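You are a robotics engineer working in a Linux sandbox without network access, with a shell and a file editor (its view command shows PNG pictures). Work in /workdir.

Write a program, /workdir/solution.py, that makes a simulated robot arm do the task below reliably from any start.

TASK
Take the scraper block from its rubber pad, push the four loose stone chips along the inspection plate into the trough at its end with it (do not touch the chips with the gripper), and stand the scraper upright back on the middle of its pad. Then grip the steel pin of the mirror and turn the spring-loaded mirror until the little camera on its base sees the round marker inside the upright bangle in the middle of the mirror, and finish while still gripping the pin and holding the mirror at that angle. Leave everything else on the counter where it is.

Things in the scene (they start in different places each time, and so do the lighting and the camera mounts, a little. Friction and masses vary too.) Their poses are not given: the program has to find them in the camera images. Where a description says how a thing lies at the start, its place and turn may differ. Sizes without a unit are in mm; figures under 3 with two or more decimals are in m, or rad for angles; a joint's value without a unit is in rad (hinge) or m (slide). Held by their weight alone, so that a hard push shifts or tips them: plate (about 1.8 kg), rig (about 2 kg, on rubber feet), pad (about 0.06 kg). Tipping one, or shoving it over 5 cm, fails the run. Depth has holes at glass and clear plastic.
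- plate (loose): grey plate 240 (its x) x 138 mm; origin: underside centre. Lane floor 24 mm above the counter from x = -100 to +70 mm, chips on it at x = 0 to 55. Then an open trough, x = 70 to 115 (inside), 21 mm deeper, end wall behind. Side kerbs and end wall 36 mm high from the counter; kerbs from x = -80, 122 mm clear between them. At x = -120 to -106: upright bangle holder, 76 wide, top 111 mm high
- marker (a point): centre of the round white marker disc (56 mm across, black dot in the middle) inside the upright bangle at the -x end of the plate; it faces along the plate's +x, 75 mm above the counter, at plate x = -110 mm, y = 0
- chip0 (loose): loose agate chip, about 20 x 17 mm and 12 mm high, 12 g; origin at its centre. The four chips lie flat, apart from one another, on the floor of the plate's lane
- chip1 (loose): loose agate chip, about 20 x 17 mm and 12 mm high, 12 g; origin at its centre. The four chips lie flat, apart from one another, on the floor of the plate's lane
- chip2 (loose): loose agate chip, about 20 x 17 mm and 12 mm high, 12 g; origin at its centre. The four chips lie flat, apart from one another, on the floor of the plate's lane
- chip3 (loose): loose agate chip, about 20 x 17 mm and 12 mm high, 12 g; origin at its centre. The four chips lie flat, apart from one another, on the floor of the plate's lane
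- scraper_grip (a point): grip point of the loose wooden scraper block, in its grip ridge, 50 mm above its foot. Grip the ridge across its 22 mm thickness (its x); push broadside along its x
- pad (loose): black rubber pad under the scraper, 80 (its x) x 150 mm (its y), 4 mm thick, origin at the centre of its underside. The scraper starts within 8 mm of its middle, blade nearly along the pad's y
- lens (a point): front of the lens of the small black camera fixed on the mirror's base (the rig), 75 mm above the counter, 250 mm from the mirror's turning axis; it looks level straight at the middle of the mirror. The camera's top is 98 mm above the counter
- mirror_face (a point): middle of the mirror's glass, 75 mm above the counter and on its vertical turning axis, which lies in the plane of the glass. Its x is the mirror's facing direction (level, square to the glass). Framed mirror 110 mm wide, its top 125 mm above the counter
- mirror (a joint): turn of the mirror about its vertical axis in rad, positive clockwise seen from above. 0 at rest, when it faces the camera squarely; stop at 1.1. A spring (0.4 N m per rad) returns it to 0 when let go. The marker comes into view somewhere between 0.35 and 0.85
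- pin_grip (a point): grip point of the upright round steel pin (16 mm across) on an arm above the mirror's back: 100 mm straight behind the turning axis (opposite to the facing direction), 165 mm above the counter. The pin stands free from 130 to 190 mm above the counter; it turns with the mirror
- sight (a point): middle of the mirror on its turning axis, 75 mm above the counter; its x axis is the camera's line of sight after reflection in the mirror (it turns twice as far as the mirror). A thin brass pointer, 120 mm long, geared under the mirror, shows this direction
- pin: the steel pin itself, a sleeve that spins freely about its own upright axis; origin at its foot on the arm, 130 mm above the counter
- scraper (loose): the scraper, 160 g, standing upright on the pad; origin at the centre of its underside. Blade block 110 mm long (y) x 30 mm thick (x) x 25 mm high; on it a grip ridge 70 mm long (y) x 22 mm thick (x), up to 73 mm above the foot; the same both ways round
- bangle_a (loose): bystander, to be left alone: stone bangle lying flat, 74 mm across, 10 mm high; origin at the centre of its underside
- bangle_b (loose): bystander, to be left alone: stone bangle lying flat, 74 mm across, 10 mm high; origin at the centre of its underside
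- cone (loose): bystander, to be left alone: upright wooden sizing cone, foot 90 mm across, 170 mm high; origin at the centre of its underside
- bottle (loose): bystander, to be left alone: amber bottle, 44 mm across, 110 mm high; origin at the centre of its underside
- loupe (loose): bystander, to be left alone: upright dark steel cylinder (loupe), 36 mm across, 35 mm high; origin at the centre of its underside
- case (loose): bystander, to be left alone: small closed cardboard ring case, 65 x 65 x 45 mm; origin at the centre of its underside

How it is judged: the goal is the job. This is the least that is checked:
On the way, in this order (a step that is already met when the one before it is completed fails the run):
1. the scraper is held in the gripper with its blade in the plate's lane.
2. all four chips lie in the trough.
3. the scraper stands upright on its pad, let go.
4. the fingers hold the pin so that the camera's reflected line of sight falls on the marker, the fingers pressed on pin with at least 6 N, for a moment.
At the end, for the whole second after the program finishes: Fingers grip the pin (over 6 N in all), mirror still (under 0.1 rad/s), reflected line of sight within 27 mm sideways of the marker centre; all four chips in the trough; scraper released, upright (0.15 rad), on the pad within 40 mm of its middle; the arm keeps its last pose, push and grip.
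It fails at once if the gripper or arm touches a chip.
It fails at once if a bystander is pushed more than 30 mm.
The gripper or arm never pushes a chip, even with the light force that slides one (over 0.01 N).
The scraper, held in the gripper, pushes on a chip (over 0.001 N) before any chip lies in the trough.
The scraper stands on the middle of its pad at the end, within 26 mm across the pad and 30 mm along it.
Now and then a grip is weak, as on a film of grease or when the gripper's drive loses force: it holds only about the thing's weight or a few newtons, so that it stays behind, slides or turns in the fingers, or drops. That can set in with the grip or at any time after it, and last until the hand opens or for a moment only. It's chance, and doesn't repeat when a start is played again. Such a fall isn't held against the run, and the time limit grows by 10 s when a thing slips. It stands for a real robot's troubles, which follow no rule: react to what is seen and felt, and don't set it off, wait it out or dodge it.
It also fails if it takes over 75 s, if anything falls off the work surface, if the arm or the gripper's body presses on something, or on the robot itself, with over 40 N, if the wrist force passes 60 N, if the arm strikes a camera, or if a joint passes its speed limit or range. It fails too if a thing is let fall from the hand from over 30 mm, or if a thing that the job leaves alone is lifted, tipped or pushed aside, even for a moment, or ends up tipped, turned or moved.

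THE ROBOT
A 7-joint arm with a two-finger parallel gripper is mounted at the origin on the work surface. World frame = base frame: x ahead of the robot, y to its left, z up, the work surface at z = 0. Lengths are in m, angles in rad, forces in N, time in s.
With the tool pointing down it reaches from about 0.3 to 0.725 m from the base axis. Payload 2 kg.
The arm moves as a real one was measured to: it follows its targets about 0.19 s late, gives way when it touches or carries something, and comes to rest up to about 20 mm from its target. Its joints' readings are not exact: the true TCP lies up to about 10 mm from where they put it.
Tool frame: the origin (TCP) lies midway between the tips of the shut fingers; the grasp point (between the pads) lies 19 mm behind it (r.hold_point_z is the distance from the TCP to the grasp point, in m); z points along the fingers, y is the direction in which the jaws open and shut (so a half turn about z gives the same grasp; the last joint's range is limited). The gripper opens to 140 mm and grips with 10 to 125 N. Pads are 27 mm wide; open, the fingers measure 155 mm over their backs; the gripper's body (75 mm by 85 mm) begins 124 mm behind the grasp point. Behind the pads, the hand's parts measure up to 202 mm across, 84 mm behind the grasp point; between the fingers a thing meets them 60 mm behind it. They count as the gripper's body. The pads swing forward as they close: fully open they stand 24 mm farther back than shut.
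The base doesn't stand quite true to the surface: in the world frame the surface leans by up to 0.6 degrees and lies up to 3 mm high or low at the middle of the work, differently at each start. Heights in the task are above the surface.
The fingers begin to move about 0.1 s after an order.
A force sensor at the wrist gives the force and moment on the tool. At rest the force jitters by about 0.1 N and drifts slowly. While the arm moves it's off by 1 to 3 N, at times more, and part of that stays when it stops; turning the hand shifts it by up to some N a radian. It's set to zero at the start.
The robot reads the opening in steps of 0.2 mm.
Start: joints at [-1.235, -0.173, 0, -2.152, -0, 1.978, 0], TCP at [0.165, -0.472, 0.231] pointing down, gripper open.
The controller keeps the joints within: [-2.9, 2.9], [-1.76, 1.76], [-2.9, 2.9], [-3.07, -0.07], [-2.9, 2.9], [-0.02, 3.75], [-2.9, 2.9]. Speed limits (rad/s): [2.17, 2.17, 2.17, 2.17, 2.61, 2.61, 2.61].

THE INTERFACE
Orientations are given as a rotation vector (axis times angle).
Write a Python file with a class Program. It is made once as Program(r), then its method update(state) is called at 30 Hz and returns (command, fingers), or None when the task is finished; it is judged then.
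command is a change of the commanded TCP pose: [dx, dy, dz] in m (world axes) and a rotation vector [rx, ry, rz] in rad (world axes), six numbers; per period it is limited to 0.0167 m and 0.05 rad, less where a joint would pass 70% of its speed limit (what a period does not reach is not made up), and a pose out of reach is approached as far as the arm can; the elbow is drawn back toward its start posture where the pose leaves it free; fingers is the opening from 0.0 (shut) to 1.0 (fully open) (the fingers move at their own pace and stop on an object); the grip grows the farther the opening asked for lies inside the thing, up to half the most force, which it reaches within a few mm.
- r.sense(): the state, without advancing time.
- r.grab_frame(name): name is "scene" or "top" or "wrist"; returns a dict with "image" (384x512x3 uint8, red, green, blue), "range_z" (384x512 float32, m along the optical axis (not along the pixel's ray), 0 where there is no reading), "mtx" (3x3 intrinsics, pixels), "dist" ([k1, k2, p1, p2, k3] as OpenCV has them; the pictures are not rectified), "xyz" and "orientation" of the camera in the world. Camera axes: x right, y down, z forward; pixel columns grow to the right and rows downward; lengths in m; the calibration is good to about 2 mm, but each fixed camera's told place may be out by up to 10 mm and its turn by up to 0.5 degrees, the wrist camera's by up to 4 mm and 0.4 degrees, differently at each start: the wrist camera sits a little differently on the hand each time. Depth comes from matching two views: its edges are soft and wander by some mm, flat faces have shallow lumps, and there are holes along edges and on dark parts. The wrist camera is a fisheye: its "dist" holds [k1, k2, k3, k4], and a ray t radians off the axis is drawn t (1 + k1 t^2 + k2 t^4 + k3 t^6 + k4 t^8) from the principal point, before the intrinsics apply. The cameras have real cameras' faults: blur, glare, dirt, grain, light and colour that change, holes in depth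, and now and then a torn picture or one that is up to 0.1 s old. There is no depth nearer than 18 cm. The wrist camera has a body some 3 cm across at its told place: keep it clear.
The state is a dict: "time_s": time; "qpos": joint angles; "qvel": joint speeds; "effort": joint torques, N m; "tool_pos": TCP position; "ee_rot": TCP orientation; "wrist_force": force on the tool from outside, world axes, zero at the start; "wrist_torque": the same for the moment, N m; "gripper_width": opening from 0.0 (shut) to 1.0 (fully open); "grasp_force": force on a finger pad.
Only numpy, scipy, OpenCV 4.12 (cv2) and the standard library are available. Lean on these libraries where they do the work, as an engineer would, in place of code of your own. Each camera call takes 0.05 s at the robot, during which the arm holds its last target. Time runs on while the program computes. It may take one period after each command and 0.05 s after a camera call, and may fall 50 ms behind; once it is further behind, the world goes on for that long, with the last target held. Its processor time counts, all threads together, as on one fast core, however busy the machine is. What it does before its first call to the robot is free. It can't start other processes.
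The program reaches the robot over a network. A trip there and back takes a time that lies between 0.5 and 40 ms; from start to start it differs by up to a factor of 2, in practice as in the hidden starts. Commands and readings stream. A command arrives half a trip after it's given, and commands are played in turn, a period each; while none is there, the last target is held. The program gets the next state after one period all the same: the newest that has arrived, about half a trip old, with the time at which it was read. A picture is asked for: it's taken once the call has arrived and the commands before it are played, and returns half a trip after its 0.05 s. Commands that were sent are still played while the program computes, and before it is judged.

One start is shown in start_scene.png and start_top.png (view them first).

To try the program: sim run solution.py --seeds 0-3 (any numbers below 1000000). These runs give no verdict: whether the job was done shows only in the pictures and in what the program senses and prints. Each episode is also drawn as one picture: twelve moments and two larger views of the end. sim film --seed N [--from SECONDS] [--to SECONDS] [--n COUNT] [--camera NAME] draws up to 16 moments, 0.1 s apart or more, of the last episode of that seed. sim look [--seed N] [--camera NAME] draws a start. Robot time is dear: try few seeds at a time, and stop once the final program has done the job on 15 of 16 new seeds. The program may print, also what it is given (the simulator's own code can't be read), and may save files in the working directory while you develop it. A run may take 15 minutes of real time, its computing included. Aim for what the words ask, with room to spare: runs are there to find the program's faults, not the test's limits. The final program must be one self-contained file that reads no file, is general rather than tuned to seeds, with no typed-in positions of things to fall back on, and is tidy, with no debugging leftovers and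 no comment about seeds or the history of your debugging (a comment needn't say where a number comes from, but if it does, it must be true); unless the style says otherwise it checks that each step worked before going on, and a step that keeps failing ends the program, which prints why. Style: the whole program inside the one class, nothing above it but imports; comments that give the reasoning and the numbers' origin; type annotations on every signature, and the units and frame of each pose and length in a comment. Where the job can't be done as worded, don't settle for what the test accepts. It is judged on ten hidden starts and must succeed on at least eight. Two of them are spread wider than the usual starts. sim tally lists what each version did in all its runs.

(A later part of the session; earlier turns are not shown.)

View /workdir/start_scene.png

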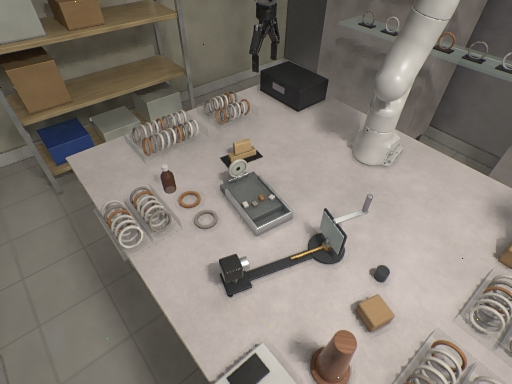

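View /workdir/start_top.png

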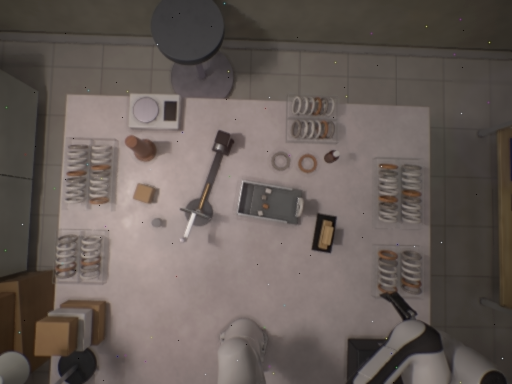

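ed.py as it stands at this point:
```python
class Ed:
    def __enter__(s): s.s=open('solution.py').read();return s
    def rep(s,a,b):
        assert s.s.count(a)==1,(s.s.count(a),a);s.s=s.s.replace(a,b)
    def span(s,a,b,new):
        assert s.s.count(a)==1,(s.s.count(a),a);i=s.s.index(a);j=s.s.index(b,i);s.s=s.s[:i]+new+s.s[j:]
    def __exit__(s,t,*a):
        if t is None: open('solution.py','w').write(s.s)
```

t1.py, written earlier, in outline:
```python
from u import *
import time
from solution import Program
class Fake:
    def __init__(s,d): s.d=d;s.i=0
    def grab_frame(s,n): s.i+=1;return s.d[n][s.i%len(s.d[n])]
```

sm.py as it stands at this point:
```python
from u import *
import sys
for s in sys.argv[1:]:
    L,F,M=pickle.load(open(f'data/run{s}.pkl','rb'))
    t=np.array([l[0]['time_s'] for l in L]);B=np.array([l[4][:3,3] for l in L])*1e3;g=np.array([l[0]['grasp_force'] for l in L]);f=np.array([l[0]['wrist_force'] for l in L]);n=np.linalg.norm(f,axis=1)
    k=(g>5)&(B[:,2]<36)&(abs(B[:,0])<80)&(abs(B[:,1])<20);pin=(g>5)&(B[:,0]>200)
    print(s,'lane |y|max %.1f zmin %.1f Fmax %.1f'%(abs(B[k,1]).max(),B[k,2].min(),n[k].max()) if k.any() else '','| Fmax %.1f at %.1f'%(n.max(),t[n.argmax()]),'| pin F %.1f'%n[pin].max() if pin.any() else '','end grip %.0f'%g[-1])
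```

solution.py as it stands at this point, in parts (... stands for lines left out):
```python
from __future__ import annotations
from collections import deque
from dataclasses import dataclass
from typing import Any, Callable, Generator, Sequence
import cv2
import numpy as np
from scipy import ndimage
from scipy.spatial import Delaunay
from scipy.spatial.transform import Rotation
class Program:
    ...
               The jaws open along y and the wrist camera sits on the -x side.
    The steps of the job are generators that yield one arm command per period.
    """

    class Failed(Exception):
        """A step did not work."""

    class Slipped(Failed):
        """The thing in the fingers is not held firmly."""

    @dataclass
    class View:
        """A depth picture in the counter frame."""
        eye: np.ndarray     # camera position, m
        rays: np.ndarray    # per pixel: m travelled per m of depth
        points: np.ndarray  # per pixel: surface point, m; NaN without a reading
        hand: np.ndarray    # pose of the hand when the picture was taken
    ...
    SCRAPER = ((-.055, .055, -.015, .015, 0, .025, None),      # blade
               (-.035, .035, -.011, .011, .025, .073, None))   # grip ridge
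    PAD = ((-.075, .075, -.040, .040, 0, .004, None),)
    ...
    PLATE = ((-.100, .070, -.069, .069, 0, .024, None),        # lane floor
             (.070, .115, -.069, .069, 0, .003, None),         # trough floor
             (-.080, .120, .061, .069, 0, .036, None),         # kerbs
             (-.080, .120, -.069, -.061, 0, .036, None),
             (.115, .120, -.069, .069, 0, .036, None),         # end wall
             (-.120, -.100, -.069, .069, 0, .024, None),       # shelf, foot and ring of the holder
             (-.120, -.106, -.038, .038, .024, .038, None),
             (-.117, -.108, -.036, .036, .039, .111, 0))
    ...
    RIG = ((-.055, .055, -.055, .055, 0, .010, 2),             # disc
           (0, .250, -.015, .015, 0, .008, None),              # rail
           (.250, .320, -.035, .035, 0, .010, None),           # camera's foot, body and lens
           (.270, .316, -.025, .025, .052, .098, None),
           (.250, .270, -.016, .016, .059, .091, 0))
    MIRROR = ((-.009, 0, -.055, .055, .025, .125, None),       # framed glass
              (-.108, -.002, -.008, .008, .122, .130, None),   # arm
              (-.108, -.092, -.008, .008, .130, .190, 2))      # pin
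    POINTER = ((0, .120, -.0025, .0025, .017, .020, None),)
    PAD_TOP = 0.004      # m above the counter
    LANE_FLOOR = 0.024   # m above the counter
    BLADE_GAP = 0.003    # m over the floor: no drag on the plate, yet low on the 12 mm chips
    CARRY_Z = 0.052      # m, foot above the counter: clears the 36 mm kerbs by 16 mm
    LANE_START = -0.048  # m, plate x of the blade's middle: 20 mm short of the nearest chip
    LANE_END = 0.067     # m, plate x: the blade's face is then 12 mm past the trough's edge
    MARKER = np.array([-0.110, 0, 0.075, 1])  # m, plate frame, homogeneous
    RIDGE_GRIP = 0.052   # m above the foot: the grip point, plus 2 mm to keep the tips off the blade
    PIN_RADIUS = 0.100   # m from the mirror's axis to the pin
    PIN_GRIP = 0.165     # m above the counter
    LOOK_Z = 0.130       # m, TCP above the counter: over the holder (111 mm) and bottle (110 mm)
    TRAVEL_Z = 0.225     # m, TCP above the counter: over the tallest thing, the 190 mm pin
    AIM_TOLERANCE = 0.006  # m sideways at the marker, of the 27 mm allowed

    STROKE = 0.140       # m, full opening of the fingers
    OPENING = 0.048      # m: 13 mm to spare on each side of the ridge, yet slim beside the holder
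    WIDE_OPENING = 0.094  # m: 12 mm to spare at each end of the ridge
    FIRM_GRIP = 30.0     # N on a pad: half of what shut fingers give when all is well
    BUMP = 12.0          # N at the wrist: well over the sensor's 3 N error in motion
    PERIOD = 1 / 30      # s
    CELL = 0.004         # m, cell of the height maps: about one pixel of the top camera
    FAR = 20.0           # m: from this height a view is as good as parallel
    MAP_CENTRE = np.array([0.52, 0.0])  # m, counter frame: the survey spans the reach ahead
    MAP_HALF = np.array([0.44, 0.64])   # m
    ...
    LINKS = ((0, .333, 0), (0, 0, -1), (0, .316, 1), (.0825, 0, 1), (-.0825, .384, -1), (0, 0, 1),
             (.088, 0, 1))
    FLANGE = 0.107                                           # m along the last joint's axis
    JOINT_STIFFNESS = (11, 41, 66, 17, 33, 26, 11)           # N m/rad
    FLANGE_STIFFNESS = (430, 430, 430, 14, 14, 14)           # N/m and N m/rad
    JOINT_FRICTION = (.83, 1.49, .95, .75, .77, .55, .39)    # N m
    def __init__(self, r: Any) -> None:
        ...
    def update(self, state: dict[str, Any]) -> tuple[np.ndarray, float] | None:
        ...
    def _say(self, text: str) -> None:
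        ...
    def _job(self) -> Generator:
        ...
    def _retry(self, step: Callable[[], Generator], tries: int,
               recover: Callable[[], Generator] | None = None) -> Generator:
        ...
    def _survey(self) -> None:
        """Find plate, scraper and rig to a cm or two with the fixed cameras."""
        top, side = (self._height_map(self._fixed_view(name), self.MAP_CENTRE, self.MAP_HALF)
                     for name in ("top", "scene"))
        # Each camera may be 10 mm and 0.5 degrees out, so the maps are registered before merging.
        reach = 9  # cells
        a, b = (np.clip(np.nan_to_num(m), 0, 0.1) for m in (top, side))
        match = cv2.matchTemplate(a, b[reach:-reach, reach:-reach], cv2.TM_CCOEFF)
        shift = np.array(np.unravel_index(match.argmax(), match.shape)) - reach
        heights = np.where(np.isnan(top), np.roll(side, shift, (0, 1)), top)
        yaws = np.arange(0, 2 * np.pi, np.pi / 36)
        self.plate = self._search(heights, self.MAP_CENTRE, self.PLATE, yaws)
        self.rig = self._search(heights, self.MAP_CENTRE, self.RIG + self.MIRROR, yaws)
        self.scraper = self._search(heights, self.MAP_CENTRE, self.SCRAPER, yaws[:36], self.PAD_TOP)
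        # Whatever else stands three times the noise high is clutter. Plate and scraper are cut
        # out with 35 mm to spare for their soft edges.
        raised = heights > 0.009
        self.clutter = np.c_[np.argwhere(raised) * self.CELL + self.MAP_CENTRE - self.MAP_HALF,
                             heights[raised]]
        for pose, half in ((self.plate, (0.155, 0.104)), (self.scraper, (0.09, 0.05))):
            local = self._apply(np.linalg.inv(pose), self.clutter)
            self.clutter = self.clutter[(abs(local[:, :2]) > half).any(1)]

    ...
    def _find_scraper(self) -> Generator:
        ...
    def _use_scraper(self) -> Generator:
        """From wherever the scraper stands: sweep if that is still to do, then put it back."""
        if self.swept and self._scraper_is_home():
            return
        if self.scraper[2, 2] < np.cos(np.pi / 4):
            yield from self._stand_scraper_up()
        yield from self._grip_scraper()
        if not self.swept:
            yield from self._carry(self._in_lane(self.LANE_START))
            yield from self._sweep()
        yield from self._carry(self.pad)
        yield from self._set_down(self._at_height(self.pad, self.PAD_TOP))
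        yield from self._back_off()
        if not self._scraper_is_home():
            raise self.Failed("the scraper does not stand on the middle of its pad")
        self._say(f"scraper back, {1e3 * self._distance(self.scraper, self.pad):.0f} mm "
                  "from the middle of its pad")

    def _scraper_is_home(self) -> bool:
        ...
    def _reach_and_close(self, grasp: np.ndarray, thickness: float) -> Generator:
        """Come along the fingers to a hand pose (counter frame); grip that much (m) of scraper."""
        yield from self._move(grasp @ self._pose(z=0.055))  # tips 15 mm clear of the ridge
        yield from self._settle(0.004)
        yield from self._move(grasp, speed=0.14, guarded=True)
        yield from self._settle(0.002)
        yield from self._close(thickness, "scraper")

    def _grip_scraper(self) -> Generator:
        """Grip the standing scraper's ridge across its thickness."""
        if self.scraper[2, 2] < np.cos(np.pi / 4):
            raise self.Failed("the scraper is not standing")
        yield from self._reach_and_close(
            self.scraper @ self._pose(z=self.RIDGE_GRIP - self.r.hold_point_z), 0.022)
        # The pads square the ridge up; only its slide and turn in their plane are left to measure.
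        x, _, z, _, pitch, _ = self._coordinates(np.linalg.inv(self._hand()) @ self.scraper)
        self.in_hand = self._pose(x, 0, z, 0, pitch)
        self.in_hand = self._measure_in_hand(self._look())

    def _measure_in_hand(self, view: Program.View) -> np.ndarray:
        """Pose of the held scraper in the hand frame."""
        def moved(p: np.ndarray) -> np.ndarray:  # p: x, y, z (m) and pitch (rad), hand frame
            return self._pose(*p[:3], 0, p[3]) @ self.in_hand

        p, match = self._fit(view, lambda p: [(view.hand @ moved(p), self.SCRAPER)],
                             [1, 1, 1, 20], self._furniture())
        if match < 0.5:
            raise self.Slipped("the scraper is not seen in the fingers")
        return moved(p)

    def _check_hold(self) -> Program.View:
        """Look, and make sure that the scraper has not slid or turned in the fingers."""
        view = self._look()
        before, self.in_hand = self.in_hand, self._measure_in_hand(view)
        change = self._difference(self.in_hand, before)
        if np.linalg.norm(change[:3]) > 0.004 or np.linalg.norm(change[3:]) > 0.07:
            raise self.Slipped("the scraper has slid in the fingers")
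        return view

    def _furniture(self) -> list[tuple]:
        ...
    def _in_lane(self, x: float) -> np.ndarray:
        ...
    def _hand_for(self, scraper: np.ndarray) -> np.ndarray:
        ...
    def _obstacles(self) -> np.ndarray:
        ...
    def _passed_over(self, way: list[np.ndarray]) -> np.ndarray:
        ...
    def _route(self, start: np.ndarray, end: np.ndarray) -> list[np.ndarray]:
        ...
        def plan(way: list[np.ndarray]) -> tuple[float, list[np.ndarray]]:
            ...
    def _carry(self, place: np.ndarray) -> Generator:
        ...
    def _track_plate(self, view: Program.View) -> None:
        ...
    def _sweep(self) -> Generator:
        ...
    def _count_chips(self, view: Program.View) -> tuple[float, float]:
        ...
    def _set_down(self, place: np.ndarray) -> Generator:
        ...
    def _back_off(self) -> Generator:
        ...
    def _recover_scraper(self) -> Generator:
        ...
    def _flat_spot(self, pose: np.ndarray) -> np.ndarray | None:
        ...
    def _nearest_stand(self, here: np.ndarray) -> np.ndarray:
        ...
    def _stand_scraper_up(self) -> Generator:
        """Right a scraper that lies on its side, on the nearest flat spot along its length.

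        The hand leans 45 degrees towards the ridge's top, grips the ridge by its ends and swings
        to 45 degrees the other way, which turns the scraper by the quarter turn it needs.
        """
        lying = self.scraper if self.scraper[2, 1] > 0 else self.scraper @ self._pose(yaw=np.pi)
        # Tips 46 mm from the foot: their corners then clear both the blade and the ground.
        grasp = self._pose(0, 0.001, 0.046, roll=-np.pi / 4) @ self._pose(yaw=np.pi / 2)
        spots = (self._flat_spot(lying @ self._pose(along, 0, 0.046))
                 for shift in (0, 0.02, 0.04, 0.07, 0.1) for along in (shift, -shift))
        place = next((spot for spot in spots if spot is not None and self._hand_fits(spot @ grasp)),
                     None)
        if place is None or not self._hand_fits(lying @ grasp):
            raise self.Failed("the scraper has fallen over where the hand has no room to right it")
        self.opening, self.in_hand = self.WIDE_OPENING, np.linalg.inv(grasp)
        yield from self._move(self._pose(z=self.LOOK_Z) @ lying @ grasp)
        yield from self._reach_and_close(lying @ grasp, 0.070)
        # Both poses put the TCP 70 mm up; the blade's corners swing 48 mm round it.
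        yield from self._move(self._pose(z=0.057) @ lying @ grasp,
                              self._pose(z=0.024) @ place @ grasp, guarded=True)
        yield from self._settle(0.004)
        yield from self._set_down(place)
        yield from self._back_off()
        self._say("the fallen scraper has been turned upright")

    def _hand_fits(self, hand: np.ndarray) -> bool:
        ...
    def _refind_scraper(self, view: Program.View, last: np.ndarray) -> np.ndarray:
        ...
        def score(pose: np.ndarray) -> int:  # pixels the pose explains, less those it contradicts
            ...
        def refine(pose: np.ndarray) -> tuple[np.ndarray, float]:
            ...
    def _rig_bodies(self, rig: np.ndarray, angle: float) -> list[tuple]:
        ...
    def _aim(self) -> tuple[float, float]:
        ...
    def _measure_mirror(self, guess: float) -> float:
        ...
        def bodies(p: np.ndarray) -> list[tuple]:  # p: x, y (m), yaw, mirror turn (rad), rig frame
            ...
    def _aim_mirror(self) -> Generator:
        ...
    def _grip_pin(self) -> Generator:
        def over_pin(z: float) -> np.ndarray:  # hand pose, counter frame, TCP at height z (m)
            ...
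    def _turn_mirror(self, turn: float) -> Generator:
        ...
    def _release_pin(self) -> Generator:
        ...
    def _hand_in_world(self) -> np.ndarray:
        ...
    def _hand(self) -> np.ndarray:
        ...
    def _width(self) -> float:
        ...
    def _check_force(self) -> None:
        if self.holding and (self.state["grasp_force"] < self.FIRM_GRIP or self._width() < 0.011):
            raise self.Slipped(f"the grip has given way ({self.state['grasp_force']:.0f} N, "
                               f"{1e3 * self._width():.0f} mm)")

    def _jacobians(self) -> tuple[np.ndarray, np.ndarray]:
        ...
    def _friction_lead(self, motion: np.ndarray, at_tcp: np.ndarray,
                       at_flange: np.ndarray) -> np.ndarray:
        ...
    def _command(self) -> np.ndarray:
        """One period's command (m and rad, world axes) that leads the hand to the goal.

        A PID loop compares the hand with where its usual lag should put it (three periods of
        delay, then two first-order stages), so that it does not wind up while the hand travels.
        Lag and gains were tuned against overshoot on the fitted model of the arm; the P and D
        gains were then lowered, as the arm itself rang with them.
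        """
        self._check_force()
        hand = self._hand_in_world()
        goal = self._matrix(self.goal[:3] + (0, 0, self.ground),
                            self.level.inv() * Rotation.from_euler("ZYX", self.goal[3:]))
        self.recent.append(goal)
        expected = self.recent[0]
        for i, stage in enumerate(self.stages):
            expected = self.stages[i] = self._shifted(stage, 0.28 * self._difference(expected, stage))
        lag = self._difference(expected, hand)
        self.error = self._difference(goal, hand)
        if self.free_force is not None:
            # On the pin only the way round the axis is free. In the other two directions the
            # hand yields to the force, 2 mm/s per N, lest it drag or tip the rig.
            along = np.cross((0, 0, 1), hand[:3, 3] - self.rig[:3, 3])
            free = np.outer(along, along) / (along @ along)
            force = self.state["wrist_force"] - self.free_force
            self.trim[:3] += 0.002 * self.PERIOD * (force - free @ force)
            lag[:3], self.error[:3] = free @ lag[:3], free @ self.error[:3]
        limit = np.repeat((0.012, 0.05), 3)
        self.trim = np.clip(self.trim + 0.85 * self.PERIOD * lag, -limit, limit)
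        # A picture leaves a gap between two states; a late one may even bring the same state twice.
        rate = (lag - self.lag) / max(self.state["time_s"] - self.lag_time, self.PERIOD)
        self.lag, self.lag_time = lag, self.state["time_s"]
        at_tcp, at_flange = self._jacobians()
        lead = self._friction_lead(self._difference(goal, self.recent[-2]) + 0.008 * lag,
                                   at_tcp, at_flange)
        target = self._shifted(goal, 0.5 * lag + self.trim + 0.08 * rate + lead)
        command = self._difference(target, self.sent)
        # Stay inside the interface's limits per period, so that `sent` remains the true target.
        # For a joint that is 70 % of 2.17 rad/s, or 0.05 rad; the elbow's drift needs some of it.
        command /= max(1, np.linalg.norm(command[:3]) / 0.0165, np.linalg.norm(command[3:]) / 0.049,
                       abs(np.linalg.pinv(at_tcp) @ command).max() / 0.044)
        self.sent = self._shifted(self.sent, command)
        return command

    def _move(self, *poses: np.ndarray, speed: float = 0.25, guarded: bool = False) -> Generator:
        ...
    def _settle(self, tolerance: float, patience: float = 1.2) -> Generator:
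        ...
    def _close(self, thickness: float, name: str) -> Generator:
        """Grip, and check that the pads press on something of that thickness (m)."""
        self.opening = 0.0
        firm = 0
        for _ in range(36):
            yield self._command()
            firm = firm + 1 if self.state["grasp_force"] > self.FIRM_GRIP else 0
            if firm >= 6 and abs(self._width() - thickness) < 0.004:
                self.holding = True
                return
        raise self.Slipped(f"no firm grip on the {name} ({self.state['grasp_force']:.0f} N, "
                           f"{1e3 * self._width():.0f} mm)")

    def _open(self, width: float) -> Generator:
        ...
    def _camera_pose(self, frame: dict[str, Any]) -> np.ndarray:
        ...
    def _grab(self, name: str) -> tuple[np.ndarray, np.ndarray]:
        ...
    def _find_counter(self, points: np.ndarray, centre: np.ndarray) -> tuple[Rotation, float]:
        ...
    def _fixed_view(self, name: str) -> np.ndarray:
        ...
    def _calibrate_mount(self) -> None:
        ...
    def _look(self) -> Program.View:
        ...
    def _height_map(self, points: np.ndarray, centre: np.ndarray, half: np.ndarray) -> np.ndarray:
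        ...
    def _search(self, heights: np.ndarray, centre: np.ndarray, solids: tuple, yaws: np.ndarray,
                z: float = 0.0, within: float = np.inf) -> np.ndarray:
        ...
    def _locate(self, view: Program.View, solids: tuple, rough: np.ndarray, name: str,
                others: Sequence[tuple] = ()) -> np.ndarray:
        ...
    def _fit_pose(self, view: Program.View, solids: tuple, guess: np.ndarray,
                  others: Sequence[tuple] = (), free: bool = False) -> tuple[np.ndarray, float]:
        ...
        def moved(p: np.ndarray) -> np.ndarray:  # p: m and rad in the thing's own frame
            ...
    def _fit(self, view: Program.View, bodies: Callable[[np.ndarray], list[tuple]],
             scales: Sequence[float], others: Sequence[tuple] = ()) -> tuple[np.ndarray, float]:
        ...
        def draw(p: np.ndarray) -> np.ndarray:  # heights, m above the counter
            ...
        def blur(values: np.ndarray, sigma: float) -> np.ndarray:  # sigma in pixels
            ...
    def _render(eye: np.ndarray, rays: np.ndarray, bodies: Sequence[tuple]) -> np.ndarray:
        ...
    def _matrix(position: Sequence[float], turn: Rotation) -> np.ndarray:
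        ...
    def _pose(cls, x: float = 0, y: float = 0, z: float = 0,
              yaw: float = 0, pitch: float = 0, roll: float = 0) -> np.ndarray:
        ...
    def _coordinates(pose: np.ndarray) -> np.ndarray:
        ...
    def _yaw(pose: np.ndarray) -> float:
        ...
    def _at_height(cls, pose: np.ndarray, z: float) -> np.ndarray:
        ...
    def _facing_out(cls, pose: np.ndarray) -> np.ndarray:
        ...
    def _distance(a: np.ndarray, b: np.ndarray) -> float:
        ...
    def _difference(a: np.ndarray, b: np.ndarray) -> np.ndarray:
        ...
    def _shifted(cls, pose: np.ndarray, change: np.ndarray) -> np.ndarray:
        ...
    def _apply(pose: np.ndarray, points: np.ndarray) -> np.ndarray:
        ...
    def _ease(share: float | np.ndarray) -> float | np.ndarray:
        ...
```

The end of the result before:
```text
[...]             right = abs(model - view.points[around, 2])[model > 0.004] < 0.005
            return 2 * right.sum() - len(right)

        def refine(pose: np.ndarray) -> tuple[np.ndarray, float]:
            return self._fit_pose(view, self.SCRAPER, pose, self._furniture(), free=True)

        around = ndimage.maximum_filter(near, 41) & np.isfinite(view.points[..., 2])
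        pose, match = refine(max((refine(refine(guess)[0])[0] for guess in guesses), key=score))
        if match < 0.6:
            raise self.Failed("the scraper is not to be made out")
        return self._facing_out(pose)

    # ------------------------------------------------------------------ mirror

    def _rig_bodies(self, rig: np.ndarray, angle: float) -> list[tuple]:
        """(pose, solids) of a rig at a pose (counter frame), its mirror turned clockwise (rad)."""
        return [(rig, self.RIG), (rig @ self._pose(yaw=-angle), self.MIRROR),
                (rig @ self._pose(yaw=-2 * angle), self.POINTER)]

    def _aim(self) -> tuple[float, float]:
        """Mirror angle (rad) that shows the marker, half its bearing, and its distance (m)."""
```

```bash
cd /workdir; python3 - <<'E'
from ed import Ed
with Ed() as e:
    e.span("    class Slipped(Failed):","    @dataclass","")
    e.s=e.s.replace("self.Slipped(","self.Failed(").replace('''                               f"{1e3 * self._width():.0f} mm)")''','''                              f"{1e3 * self._width():.0f} mm)")''').replace('''\n                           f"{1e3 * self._width():.0f} mm)")''','''\n                          f"{1e3 * self._width():.0f} mm)")''')
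    e.rep("        raised = heights > 0.009\n","        raised = ndimage.binary_opening(heights > 0.007, np.ones((2, 2)))\n")
    e.rep("Whatever else stands three times the noise high is clutter. Plate and scraper are cut\n        # out with","Any other patch over twice the noise high is clutter. Plate and scraper are cut\n        # out with")
    e.rep("np.repeat((0.012, 0.05), 3)","np.repeat((0.02, 0.2), 3)  # m and rad")
    e.rep("over the tallest thing, the 190 mm pin","over the cone (170 mm) and pin (190 mm)")
    e.rep("        yield from self._move(grasp @ self._pose(z=0.055))","        self.in_hand = np.linalg.inv(grasp) @ self.scraper\n        yield from self._move(grasp @ self._pose(z=0.055))")
    e.rep("self.opening, self.in_hand = self.WIDE_OPENING, np.linalg.inv(grasp)","self.opening, self.scraper = self.WIDE_OPENING, lying")
from t1 import *
for s in (6,7):
    L,F,M=pickle.load(open(f'data/run{s}.pkl','rb'));it=iter(F)
    class K:
        hold_point_z=.0188
        def grab_frame(s,n): return next(it)[2]
    p=Program(K())
    for l in L[:120]: p.update(l[0])
    I=np.linalg.inv(p.plate);print([(I@T)[:3,3].round(3).tolist() for T in p._route(p.scraper,p._in_lane(p.LANE_START))])
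    c=p._apply(I,p.clutter);print(c[(c[:,0]>-.3)&(c[:,0]<0)&(abs(c[:,1])<.21)&(c[:,2]>.02)].round(3))
T=F[-1][3]['scraper'];print(I@T,T[:3,3]);ly=T if T[2,1]>0 else T@p._pose(yaw=np.pi);g=p._pose(0,.001,.046,roll=-np.pi/4)@p._pose(yaw=np.pi/2)
print(p._hand_fits(ly@g),p._apply(ly@g,np.array([0,0,.244])))
for a in(0,.02,-.02,.04,-.04):
    f=p._flat_spot(ly@p._pose(a,0,.046));print(a,f is not None and (p._hand_fits(f@g),p._apply(f@g,np.array([0,0,.244]))))
E
```

```text
[[-0.223, -0.074, 0.052], [-0.223, 0.135, 0.052], [-0.048, 0.135, 0.052], [-0.048, -0.0, 0.052]]
[[-0.169 -0.188  0.103]
 [-0.165 -0.187  0.107]
 [-0.161 -0.187  0.105]
 [-0.157 -0.187  0.114]
 [-0.168 -0.192  0.108]
 [-0.164 -0.191  0.108]
 [-0.16  -0.191  0.107]
 [-0.156 -0.191  0.107]
 [-0.152 -0.191  0.104]
 [-0.176 -0.196  0.084]
 [-0.172 -0.196  0.105]
 [-0.168 -0.195  0.107]
 [-0.164 -0.195  0.108]
 [-0.16  -0.195  0.108]
 [-0.156 -0.195  0.106]
 [-0.152 -0.195  0.105]
 [-0.176 -0.2    0.088]
 [-0.172 -0.2    0.105]
 [-0.168 -0.199  0.101]
 [-0.164 -0.199  0.107]
 [-0.16  -0.199  0.108]
 [-0.156 -0.199  0.106]
 [-0.152 -0.199  0.104]
 [-0.172 -0.204  0.096]
 [-0.168 -0.203  0.1  ]
 [-0.164 -0.203  0.098]
 [-0.16  -0.203  0.108]
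 [-0.156 -0.203  0.104]]
[[-0.313, -0.015, 0.052], [-0.313, 0.135, 0.052], [-0.048, 0.135, 0.052], [-0.048, 0.0, 0.052]]
[[-0.288 -0.197  0.11 ]
 [-0.284 -0.197  0.097]
 [-0.28  -0.196  0.103]
 [-0.276 -0.196  0.099]
 [-0.288 -0.201  0.11 ]
 [-0.284 -0.201  0.11 ]
 [-0.28  -0.2    0.106]
 [-0.276 -0.2    0.1  ]
 [-0.272 -0.199  0.103]
 [-0.291 -0.205  0.085]
 [-0.287 -0.205  0.111]
 [-0.283 -0.204  0.106]
 [-0.279 -0.204  0.108]
 [-0.275 -0.204  0.106]
 [-0.271 -0.203  0.106]
 [-0.267 -0.203  0.1  ]
 [-0.291 -0.209  0.091]
 [-0.287 -0.209  0.107]
 [-0.283 -0.208  0.11 ]
 [-0.279 -0.208  0.106]
 [-0.275 -0.208  0.107]
 [-0.271 -0.207  0.107]
 [-0.267 -0.207  0.097]]
[[-0.1049 -0.0794 -0.9913 -0.1619]
 [-0.9945  0.0073  0.1047  0.1456]
 [-0.0011  0.9968 -0.0797  0.0166]
 [ 0.      0.      0.      1.    ]] [ 0.3345 -0.2183  0.0166]
True [ 0.2849 -0.4446  0.1722]
0 (np.True_, array([ 0.3619, -0.0936,  0.2185]))
0.02 (np.True_, array([ 0.3814, -0.0979,  0.2185]))
-0.02 (np.True_, array([ 0.3424, -0.0893,  0.2185]))
0.04 (np.True_, array([ 0.401 , -0.1022,  0.2185]))
-0.04 (np.True_, array([ 0.3228, -0.085 ,  0.2185]))
```

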